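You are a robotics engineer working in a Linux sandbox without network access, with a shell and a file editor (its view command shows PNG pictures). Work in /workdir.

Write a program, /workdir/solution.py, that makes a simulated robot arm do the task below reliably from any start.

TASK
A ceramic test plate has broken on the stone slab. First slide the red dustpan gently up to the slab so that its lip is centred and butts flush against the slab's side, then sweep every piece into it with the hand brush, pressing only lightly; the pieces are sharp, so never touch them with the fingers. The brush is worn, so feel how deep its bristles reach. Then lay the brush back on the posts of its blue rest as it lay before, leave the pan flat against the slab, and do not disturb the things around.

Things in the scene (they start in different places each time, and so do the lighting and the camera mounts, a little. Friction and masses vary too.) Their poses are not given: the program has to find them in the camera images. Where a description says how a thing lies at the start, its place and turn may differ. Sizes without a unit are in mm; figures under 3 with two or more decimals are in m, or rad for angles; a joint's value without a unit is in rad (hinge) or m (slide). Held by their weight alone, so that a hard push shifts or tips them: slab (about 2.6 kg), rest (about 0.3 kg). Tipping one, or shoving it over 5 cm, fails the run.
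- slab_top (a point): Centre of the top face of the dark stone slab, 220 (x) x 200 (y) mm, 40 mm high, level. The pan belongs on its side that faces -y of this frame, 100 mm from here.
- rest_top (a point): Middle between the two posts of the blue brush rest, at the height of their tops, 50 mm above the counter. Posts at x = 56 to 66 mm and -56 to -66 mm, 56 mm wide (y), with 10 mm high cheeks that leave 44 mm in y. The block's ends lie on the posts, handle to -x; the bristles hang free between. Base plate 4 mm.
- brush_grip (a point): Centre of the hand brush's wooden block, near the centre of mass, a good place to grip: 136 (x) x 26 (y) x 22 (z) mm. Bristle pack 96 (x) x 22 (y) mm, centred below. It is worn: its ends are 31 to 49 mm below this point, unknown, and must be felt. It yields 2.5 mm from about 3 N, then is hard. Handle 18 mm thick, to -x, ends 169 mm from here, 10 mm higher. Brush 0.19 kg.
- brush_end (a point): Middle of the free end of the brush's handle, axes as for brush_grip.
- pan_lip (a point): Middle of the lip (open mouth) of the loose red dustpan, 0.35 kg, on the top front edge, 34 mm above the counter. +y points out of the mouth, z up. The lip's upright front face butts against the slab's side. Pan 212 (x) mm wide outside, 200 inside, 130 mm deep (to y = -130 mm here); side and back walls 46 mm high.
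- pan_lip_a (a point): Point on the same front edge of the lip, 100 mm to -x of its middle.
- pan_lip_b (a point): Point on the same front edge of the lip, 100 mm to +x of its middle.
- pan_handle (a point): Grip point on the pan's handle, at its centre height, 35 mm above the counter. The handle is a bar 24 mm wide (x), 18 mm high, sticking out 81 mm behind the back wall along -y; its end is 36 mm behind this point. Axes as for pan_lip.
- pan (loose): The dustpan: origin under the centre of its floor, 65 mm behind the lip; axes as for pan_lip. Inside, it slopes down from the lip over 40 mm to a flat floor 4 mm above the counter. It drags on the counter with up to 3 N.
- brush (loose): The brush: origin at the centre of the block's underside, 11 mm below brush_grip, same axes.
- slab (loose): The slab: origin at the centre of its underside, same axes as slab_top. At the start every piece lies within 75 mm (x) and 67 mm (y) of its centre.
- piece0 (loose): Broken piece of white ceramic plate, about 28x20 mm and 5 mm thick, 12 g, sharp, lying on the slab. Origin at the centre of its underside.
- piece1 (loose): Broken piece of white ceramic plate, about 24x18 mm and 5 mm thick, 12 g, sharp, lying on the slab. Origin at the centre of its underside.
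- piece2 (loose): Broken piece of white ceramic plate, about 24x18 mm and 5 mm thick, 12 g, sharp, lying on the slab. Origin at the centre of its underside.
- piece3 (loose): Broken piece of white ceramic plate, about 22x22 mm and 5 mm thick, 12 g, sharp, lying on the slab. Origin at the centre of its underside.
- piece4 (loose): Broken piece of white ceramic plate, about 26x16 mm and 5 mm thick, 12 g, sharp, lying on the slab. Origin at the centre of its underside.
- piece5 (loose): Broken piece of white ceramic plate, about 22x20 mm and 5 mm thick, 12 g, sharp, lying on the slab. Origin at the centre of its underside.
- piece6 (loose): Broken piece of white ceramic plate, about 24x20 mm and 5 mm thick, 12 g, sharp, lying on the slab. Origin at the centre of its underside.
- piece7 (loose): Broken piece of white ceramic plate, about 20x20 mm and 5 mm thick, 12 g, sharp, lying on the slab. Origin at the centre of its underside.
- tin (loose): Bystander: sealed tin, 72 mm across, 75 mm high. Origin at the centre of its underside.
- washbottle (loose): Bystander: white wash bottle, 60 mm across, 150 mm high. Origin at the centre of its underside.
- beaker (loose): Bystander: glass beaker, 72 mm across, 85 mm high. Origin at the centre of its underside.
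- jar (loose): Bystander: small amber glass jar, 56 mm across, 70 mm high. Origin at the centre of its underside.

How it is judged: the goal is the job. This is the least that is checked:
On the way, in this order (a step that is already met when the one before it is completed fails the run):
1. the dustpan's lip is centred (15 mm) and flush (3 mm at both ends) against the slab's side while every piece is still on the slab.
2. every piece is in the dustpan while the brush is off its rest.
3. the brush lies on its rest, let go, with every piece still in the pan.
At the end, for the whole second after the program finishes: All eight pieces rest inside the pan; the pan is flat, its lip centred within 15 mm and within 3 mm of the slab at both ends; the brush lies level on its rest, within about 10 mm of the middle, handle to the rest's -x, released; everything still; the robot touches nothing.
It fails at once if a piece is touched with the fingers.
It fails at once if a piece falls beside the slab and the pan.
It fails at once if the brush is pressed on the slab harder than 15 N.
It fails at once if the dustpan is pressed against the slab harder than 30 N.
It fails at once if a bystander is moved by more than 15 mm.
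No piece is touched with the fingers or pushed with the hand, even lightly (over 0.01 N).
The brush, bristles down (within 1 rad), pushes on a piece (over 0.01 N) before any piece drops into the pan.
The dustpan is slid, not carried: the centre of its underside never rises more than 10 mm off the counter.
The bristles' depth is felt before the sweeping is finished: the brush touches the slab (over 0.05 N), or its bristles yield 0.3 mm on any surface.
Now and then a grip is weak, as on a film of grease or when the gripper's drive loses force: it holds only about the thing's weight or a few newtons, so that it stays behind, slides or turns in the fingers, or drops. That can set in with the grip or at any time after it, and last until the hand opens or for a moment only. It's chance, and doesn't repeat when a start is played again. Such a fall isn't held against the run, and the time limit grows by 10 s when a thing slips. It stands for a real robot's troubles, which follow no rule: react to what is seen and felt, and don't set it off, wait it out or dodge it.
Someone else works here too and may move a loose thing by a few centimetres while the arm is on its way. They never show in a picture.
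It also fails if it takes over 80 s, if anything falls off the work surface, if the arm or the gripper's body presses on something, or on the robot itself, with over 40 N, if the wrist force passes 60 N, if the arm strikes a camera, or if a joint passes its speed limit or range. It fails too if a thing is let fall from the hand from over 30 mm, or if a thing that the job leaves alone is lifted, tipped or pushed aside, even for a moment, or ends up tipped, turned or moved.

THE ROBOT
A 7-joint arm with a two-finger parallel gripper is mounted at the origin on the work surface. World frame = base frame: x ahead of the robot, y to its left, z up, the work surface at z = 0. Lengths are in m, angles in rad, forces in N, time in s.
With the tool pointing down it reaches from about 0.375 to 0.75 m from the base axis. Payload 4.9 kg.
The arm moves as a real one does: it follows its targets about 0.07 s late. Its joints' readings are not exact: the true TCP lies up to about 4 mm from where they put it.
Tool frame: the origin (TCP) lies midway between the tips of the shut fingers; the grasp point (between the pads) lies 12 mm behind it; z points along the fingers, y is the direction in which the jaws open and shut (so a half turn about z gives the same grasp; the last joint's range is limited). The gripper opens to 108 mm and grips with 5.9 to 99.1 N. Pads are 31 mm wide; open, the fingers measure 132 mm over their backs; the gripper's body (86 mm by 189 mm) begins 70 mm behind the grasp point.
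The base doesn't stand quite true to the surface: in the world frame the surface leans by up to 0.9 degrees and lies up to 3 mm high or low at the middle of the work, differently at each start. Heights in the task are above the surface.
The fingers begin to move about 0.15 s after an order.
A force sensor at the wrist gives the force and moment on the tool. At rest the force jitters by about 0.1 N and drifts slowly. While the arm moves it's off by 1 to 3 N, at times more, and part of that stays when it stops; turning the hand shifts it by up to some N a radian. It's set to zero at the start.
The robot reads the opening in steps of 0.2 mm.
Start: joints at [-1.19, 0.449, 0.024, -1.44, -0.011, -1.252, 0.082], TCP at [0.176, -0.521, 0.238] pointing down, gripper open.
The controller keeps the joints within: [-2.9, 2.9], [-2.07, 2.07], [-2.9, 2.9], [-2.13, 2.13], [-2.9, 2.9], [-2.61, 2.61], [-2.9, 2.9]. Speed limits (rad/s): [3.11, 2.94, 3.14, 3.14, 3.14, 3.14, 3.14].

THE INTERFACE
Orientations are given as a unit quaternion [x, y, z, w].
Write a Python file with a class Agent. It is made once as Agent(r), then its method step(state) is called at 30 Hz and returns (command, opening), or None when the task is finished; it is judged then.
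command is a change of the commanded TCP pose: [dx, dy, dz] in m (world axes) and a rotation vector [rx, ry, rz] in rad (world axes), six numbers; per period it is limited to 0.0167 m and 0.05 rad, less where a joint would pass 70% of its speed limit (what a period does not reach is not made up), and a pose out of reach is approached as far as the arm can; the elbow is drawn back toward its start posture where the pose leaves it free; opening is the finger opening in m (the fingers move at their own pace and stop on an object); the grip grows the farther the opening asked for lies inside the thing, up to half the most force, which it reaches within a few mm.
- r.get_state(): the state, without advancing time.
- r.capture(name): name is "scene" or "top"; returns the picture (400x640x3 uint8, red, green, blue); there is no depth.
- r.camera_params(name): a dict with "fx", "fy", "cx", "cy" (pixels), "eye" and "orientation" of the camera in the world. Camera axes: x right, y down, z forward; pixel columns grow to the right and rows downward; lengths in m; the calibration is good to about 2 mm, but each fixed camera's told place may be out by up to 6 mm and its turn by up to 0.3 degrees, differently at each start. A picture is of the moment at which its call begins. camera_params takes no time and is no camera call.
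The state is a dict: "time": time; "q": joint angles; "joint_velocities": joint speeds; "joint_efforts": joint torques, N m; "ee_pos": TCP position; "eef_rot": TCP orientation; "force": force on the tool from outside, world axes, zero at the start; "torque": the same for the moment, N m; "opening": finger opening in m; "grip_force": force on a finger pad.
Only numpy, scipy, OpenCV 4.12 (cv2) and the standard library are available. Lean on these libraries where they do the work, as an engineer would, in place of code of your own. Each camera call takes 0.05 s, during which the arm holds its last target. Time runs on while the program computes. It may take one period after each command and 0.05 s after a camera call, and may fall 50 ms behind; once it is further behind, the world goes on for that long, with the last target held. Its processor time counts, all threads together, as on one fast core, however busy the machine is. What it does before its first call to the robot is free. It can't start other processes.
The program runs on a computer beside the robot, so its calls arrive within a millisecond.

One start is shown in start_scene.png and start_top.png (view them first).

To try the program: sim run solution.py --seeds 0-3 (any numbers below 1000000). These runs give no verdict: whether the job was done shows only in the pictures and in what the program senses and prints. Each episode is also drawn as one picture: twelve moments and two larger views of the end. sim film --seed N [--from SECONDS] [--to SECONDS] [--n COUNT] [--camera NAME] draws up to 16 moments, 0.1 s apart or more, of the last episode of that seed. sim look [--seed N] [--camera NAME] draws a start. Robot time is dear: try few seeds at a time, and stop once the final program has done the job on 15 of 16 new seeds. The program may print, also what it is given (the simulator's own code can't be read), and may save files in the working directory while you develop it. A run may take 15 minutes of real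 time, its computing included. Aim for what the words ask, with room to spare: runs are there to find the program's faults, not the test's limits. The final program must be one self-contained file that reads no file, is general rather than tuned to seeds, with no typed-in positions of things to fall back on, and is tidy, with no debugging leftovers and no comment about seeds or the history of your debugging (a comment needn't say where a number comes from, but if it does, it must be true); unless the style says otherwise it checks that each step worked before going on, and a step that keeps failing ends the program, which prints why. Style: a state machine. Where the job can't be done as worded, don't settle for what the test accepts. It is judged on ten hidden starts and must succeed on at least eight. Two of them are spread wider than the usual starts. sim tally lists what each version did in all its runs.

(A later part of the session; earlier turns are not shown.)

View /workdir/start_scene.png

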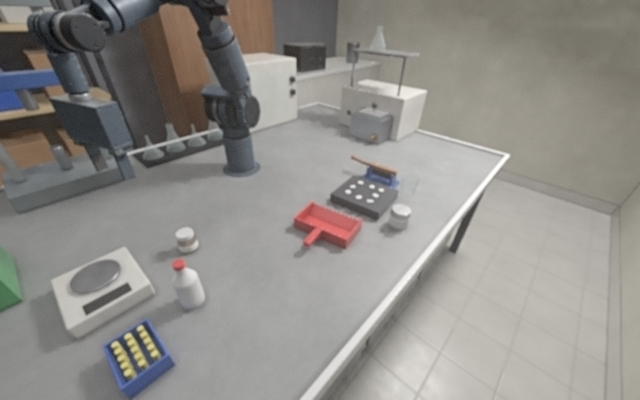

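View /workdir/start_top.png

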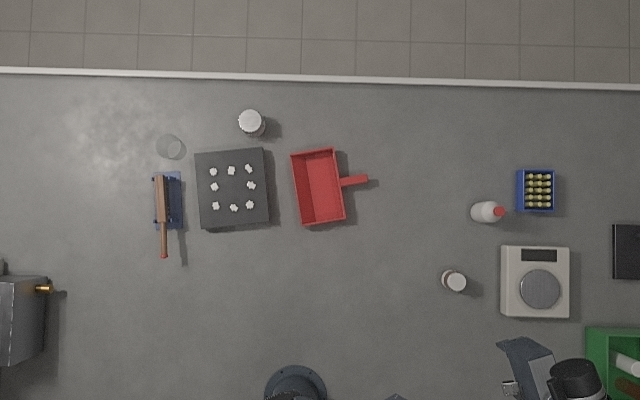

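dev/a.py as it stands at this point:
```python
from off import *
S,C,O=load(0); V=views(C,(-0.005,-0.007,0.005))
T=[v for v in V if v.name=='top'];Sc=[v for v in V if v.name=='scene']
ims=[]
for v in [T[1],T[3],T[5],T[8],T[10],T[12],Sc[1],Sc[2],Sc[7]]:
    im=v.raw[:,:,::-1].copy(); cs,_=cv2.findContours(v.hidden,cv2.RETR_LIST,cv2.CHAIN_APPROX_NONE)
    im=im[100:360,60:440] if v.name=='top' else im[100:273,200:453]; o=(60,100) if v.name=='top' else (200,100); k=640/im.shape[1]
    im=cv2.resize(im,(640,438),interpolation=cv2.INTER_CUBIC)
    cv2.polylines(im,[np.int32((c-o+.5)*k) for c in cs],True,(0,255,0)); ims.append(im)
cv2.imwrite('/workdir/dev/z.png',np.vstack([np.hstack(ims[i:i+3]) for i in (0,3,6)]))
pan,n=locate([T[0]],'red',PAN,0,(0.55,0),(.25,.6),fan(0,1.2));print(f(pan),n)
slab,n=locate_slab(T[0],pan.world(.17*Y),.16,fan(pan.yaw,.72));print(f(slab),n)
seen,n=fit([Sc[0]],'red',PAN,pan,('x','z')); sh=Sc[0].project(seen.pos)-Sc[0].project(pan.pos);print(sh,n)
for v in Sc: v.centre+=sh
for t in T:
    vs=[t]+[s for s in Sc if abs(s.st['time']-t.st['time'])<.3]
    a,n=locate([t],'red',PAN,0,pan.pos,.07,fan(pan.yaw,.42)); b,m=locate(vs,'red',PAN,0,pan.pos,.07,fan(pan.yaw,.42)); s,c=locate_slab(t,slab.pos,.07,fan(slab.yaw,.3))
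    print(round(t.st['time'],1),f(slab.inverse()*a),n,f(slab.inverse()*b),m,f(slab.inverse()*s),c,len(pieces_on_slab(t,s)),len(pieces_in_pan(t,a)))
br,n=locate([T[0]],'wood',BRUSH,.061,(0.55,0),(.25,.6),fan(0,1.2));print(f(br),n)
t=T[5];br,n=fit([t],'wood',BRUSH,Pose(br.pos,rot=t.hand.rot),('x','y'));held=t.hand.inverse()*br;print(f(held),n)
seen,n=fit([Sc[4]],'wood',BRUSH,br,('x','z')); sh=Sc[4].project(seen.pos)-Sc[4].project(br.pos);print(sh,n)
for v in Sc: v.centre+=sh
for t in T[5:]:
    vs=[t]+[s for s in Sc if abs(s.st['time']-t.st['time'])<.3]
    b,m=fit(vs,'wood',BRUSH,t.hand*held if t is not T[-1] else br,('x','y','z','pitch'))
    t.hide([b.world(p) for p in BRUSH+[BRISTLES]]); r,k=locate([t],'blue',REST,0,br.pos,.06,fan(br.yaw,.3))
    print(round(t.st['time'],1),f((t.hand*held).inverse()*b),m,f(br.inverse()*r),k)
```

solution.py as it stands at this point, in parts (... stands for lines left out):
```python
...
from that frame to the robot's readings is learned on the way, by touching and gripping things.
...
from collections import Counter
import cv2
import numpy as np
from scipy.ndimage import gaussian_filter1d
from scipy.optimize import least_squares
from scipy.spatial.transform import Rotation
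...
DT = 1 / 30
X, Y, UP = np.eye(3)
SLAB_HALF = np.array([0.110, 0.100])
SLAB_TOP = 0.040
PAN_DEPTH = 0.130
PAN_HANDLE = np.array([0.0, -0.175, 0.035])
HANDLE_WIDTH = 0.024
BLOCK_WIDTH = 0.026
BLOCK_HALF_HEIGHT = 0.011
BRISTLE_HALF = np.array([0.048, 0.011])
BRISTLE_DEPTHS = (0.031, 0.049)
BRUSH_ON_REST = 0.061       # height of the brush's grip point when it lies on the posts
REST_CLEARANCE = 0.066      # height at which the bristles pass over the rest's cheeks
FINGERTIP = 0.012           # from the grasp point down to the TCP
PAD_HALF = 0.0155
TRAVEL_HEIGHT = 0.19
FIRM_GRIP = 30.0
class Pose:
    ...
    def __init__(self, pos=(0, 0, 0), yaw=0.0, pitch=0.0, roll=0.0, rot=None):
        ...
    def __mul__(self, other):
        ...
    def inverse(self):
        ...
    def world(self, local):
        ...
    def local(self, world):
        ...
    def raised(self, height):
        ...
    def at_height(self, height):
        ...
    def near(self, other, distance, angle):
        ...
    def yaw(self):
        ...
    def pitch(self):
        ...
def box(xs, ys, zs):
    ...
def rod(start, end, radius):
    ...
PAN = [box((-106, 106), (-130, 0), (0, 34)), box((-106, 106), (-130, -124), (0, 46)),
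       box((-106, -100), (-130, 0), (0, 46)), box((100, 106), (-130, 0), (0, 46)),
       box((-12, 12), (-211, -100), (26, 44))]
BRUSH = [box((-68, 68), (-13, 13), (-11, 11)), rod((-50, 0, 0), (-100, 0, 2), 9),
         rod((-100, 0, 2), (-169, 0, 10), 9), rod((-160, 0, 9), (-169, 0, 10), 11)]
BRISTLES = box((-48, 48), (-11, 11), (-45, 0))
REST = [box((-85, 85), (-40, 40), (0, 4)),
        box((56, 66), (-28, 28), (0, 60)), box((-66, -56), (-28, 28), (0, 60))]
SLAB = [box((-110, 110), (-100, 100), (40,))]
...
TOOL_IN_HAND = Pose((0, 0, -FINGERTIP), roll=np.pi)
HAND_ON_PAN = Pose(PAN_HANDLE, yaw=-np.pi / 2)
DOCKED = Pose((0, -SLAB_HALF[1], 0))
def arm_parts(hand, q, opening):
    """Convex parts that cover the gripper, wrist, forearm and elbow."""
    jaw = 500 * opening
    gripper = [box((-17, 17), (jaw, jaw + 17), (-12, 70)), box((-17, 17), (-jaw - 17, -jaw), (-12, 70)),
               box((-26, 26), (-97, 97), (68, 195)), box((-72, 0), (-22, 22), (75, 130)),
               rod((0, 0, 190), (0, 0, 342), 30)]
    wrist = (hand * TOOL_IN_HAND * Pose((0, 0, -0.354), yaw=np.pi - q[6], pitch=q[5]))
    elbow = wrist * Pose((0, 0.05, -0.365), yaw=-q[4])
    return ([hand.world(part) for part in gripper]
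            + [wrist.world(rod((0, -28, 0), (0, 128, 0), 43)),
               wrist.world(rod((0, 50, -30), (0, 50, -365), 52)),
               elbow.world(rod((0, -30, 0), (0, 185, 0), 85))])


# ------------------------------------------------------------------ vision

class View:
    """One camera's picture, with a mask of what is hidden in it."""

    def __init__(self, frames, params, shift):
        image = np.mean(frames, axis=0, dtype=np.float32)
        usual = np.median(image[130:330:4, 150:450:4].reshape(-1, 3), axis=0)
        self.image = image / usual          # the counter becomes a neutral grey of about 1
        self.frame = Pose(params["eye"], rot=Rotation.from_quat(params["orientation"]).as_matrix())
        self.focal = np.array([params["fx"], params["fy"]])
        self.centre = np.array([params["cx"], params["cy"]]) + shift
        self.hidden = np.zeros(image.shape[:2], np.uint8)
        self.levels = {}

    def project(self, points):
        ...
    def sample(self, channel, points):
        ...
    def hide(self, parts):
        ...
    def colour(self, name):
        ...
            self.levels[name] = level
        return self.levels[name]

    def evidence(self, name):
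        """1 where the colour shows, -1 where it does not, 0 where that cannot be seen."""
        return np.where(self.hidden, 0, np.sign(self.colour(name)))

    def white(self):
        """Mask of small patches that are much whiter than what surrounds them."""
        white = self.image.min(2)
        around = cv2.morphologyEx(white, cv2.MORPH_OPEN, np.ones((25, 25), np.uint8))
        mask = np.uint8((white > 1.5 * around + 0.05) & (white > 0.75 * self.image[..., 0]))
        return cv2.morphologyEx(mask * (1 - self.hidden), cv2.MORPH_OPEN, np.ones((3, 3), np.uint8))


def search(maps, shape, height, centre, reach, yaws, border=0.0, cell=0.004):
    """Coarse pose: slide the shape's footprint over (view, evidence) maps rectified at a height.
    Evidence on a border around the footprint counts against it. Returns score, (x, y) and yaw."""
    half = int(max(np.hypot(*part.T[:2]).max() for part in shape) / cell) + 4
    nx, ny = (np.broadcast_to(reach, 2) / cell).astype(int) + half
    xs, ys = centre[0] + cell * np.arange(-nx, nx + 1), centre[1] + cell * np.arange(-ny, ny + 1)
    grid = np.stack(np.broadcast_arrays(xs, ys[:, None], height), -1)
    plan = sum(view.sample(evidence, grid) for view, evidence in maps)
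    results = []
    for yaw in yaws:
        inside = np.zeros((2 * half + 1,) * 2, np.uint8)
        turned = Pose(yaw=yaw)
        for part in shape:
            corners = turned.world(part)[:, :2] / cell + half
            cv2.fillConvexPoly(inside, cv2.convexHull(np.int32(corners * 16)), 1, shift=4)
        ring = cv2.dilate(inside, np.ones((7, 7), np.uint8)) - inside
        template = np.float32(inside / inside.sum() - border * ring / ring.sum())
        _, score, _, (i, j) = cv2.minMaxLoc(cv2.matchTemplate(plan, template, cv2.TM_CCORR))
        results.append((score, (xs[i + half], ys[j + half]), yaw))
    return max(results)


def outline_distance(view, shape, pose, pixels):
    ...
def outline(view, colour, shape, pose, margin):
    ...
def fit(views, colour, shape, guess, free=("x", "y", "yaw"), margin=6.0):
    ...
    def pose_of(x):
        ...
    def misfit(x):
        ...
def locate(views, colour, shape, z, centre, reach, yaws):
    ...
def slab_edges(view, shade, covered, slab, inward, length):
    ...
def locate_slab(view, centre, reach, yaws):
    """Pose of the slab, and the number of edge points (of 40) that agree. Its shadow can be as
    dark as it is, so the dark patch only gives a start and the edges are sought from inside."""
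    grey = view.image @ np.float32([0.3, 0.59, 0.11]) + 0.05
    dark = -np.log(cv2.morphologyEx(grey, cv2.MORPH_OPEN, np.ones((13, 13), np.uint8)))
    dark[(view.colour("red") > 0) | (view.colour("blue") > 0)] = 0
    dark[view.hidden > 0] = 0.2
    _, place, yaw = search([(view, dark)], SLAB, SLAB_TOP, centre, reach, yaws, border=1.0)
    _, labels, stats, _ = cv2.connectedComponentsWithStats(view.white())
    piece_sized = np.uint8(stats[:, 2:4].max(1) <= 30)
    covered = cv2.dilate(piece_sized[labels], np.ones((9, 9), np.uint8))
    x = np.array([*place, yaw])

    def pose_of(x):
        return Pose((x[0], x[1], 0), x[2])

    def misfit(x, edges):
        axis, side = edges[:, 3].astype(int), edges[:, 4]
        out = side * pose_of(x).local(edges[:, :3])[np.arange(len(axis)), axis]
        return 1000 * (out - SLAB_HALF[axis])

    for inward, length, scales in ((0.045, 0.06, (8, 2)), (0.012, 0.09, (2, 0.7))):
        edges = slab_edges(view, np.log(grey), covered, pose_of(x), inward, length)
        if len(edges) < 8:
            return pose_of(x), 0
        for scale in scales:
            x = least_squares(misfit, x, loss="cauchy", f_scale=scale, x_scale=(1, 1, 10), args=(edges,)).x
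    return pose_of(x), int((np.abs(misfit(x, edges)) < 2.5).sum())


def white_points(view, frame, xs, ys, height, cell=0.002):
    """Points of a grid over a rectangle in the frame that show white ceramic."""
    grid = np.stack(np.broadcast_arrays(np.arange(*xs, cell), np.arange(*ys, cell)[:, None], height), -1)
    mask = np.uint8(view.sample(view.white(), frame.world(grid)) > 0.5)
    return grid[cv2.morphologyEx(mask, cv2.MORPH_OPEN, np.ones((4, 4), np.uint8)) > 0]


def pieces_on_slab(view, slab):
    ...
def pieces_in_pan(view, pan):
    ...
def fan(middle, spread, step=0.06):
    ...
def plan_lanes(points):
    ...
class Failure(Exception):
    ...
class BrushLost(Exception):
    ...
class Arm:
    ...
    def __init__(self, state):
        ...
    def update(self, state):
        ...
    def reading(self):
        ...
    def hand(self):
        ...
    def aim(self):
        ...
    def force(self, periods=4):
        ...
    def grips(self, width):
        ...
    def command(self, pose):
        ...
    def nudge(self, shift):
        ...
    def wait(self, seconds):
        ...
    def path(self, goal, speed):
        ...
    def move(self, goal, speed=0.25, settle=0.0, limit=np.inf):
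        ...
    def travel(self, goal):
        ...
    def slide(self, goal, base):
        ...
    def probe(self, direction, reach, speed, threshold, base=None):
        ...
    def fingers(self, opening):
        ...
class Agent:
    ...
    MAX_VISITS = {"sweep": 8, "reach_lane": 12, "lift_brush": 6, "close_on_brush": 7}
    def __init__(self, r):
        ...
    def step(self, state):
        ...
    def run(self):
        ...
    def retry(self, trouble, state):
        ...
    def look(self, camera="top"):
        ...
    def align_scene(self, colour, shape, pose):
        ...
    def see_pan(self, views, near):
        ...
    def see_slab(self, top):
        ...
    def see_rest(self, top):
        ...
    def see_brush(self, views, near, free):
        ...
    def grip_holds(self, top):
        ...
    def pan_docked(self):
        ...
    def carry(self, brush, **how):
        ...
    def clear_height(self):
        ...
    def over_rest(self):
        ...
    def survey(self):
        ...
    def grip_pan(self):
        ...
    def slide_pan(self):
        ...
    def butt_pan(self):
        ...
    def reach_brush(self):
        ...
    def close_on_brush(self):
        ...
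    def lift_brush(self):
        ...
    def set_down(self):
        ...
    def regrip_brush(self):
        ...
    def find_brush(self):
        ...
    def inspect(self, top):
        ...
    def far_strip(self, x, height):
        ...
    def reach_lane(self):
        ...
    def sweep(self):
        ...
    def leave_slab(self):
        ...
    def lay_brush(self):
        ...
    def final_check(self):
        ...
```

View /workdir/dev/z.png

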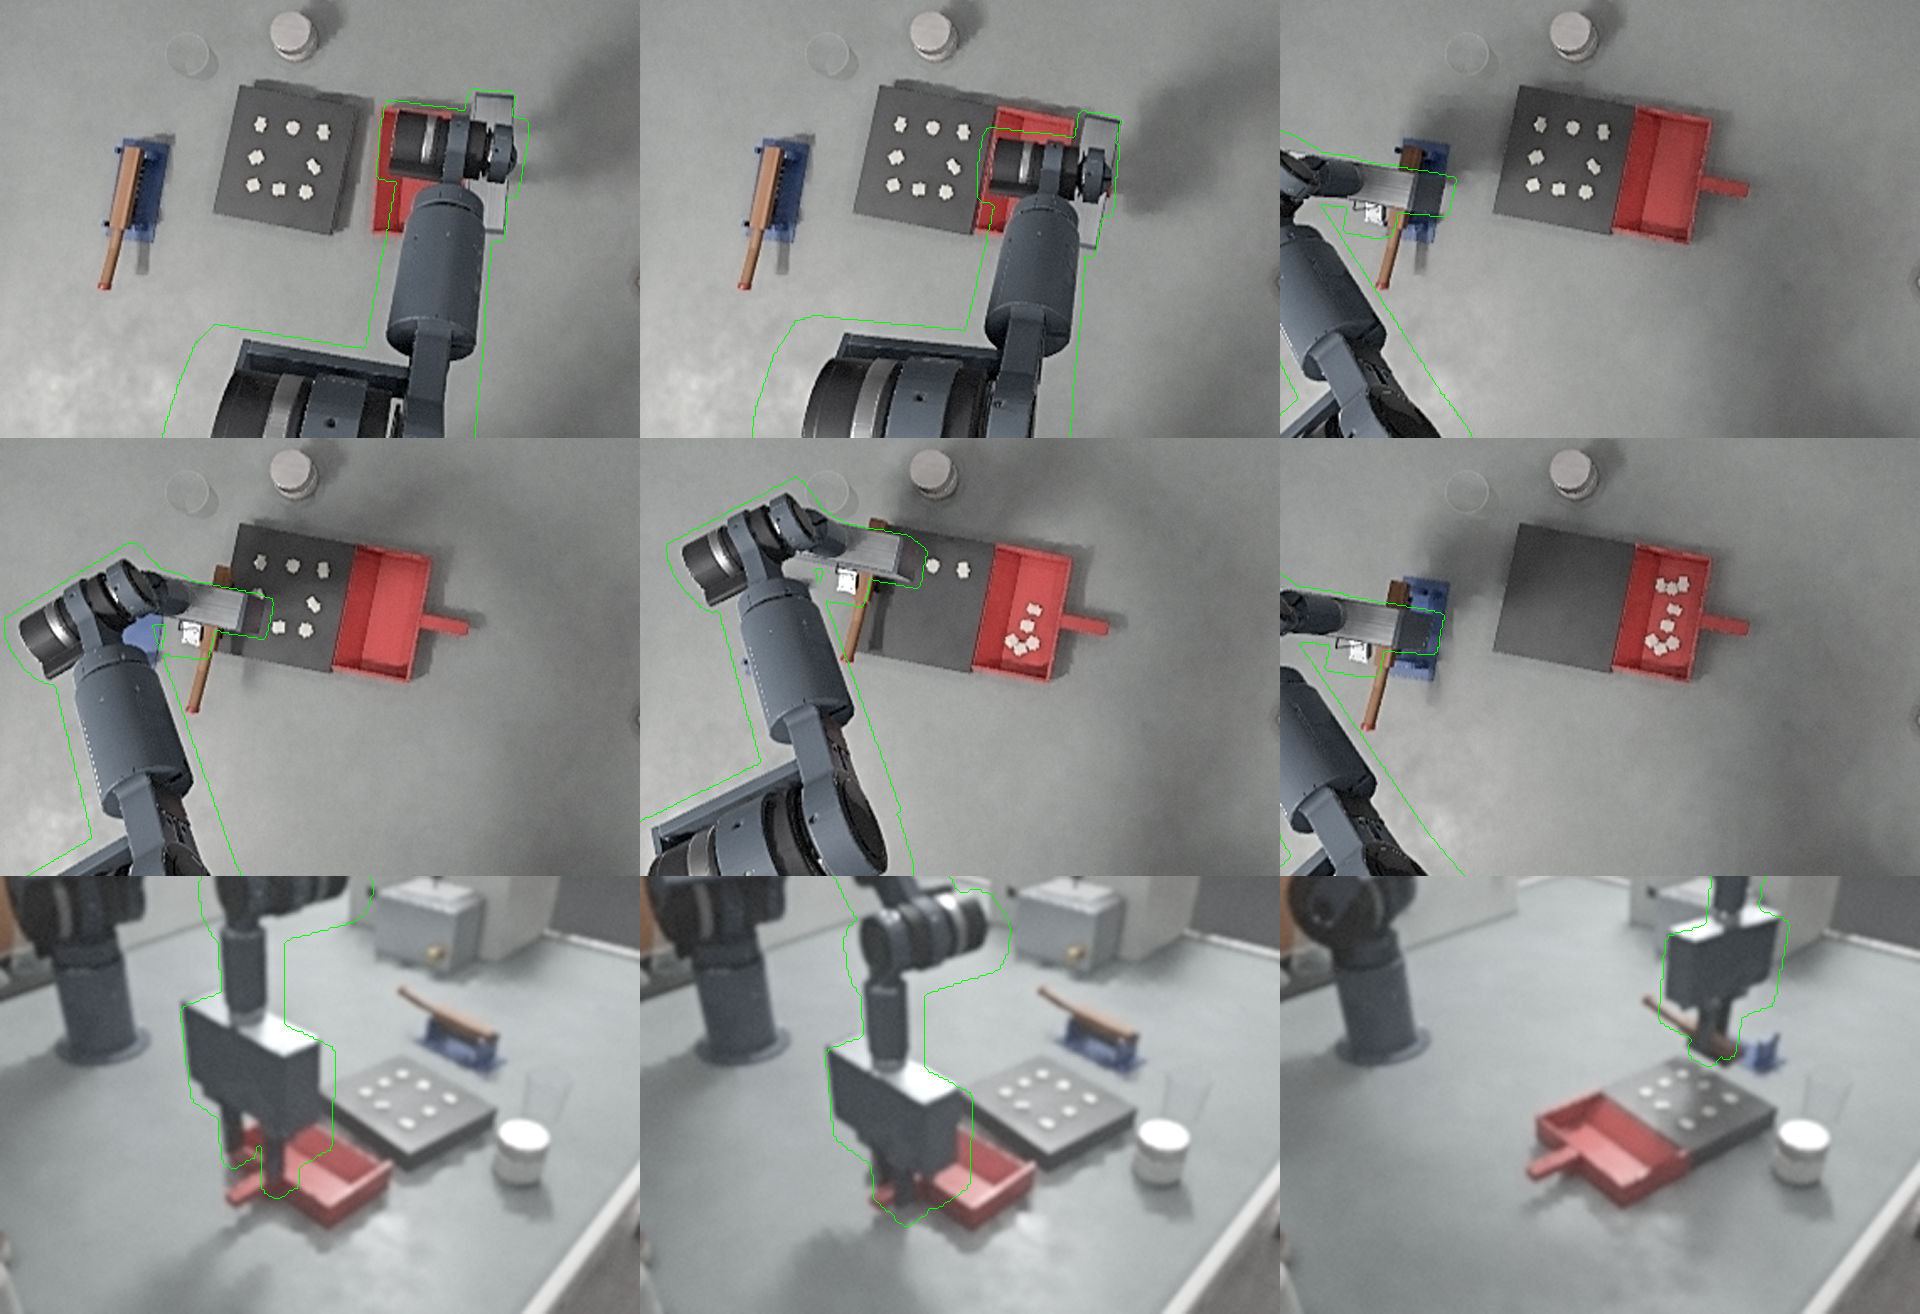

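```bash
cd /workdir; python3 - <<'E'
s=open('solution.py').read()
a=s.index("    gripper = [box"); b=s.index("# ------------------------------------------------------------------ vision")
s=s[:a]+'''    gripper = [box((-15, 15), (jaw, jaw + 13), (-12, 70)), box((-15, 15), (-jaw - 13, -jaw), (-12, 70)),
               box((-22, 22), (-94, 94), (85, 190)), box((-62, 0), (-18, 18), (95, 125)),
               rod((0, 0, 190), (0, 0, 342), 25)]
    wrist = hand * TOOL_IN_HAND * Pose((0, 0, -0.354), yaw=np.pi - q[6], pitch=q[5])
    elbow = wrist * Pose((0, 0.05, -0.365), yaw=-q[4])
    return ([hand.world(part) for part in gripper]
            + [wrist.world(rod((0, -25, 0), (0, 118, 0), 36)),
               wrist.world(rod((0, 50, -30), (0, 50, -365), 44)),
               elbow.world(rod((0, -30, 0), (0, 160, 0), 72))])


'''+s[b:]
a=s.index("    def white(self)"); b=s.index("def search(")
s=s[:a]+'''    def white(self):
        """Mask of patches no bigger than a piece that are much brighter than what is around."""
        around = cv2.morphologyEx(self.grey, cv2.MORPH_OPEN, np.ones((15, 15), np.uint8))
        return np.uint8(self.grey > 1.35 * around)


'''+s[b:]
s=s.replace('''        self.frame = Pose(params["eye"]''','''        self.grey = self.image @ np.float32([0.3, 0.59, 0.11]) + 0.05
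        self.frame = Pose(params["eye"]''')
s=s.replace('''    grey = view.image @ np.float32([0.3, 0.59, 0.11]) + 0.05
    dark = -np.log(cv2.morphologyEx(grey,''','''    dark = -np.log(cv2.morphologyEx(view.grey,''').replace("np.log(grey)","np.log(view.grey)")
a=s.index("def white_points"); b=s.index("def fan(")
s=s[:a]+'''def plane_grid(xs, ys, height, cell=0.002):
    return np.stack(np.broadcast_arrays(np.arange(*xs, cell), np.arange(*ys, cell)[:, None], height), -1)


def patches(grid, mask):
    """The grid's points under the mask, without specks and thin glints."""
    return grid[cv2.morphologyEx(np.uint8(mask), cv2.MORPH_OPEN, np.ones((4, 4), np.uint8)) > 0]


def pieces_on_slab(view, slab):
    """Points, in the slab's frame, of the pieces on it or hanging over its edge at the pan."""
    grid = plane_grid((-0.106, 0.107), (-0.106, 0.096), SLAB_TOP + 0.004)
    grey, red, hidden = (view.sample(channel, slab.world(grid))
                         for channel in (view.grey, view.colour("red"), view.hidden))
    around = cv2.medianBlur(np.uint8(np.clip(100 * grey, 0, 255)), 61) / 100
    return patches(grid, (grey > 1.5 * around) & (red < 0) & (hidden == 0))


def pieces_in_pan(view, pan):
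    """Points, in the pan's frame, where its inside is not red."""
    grid = plane_grid((-0.094, 0.095), (-0.118, -0.006), 0.015)
    return patches(grid, view.sample(view.evidence("red"), pan.world(grid)) < -0.5)


'''+s[b:]
open('solution.py','w').write(s)
E
cd dev; python3 - <<'E'
s=open('a.py').read()
s=s.replace("    t.hide([b.world","""    for v in vs:
        c=np.int32(v.project(b.world([-.05,0,0]))); R=60 if v.name=='top' else 30; o=c-R;k=360/2/R
        im=cv2.resize(v.raw[o[1]:o[1]+2*R,o[0]:o[0]+2*R,::-1],(360,360),interpolation=cv2.INTER_CUBIC)
        for p in BRUSH: cv2.polylines(im,[cv2.convexHull(np.int32(((v.project((t.hand*held if t is not T[-1] else br).world(p))-o+.5)*k-.5)*16))],True,(0,255,0),1,16,4)
        for p in outline(v,'wood',BRUSH,b,6): cv2.circle(im,np.int32((p-o+.5)*k),1,(255,255,0),-1)
        I2.append(im)
    t.hide([b.world""").replace("ims=[]","ims=[];I2=[]")
s+="\ncv2.imwrite('/workdir/dev/z2.png',np.vstack([np.hstack(I2[i:i+6]) for i in (0,6,12)]))"
open('a.py','w').write(s)
E
OMP_NUM_THREADS=1 python3 a.py
```

View /workdir/dev/z2.png

```text
[575.8  26.9   0.  -83.   -0. ] 310
[ 595.5  181.5    0.  -198.4    0. ] 34
[-1.1 -3.8] 200
0.1 [  11.1 -155.5    0.   115.4   -0. ] 310 [  10.8 -155.5    0.   117.6   -0. ] 517 [ 0.1  0.1  0.   0.3 -0. ] 34 753 0
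3.7 [  11.4 -155.6    0.   117.5   -0. ] 126 [  10.8 -154.9    0.   121.1   -0. ] 259 [-0.1 -0.2  0.   0.4 -0. ] 32 736 0
6.2 [  16.8 -154.     0.   125.3   -0. ] 147 [  16.5 -153.4    0.   130.4   -0. ] 241 [-0.1 -0.1  0.  -2.  -0. ] 33 743 0
7.7 [   4.7 -104.4    0.     7.    -0. ] 164 [   4.7 -104.4    0.     7.    -0. ] 164 [ 0.2 -0.1  0.  -0.1 -0. ] 31 734 0
16.6 [   5.1 -100.9    0.     2.4   -0. ] 340 [   5.1 -100.9    0.     2.6   -0. ] 549 [  0.4 -47.4   0.    5.9  -0. ] 25 598 0
21.2 [   5.3 -100.9    0.     2.    -0. ] 340 [   5.4 -100.8    0.     2.    -0. ] 548 [ 0.1 -0.6  0.  -0.  -0. ] 31 753 0
22.0 [   5.3 -100.9    0.     2.    -0. ] 342 [   5.4 -100.9    0.     2.1   -0. ] 552 [  0.5 -47.    0.    9.3  -0. ] 22 607 0
22.8 [   5.2 -100.9    0.     2.4   -0. ] 342 [   5.2 -100.9    0.     2.7   -0. ] 553 [ 0.1 -0.5  0.   3.3 -0. ] 31 755 0
24.5 [   5.1 -100.8    0.     2.7   -0. ] 337 [   5.1 -100.9    0.     2.4   -0. ] 544 [-0.4 49.2  0.   7.1 -0. ] 20 562 0
33.7 [   5.1 -100.9    0.     2.6   -0. ] 338 [   5.1 -100.9    0.     2.2   -0. ] 544 [-0.1 -1.9  0.   6.  -0. ] 23 303 307
34.7 [   5.3 -100.8    0.     1.8   -0. ] 339 [   5.3 -100.9    0.     1.3   -0. ] 551 [  0.2 -47.2   0.    0.9  -0. ] 26 226 299
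41.2 [   5.3 -100.8    0.     1.6   -0. ] 341 [   5.3 -100.9    0.     1.4   -0. ] 553 [  0.3 -47.1   0.    4.8  -0. ] 22 45 493
43.3 [   5.3 -100.9    0.     2.1   -0. ] 344 [   5.3 -100.8    0.     2.4   -0. ] 558 [ 0.1 -0.5  0.   2.2 -0. ] 29 0 485
47.2 [   5.2 -100.9    0.     2.    -0. ] 338 [   5.1 -100.8    0.     2.4   -0. ] 547 [-0.  -0.3  0.   0.1 -0. ] 29 0 461
[ 550.5  437.4   61.  -179.3   -0. ] 221
[ 1.2  3.4 -1.5 -0.   0. ] 128
[-1.4 -0.5] 40
21.2 [-0.9 -0.9 -2.2  0.  41.2] 189 [ -3.9   0.4 -61.   20.3   1.5] 97
22.0 [-0.1 -1.3  0.6  0.  27.5] 186 [ -4.1   0.7 -61.   23.2   1.5] 95
22.8 [-1.1 -1.8  3.2 -0.  14.5] 198 [ -4.    0.4 -61.   22.6   1.5] 125
24.5 [-0.4 -2.7  1.  -0.  32. ] 187 [  7.8  -0.1 -61.   10.8   1.5] 23
33.7 [-0.4 -2.2  1.3 -0.  23.1] 178 [  3.9  -0.2 -61.   22.1   1.5] 19
34.7 [-0.6 -2.3  1.9  0.   2.6] 179 [-55.6 -30.4 -60.9  -0.    1.5] 0
41.2 [ -0.6  -2.5   4.8  -0.  -11.2] 182 [ 15.5  24.4 -61.  182.5   1.6] 4
43.3 [-1.  -2.2  4.  -0.   9.2] 192 [ -4.    0.5 -61.   21.3   1.5] 129
47.2 [  -1.    -1.2 -101.1    0.1   30.4] 271 [ -3.9   0.4 -61.   23.1   1.5] 136
```

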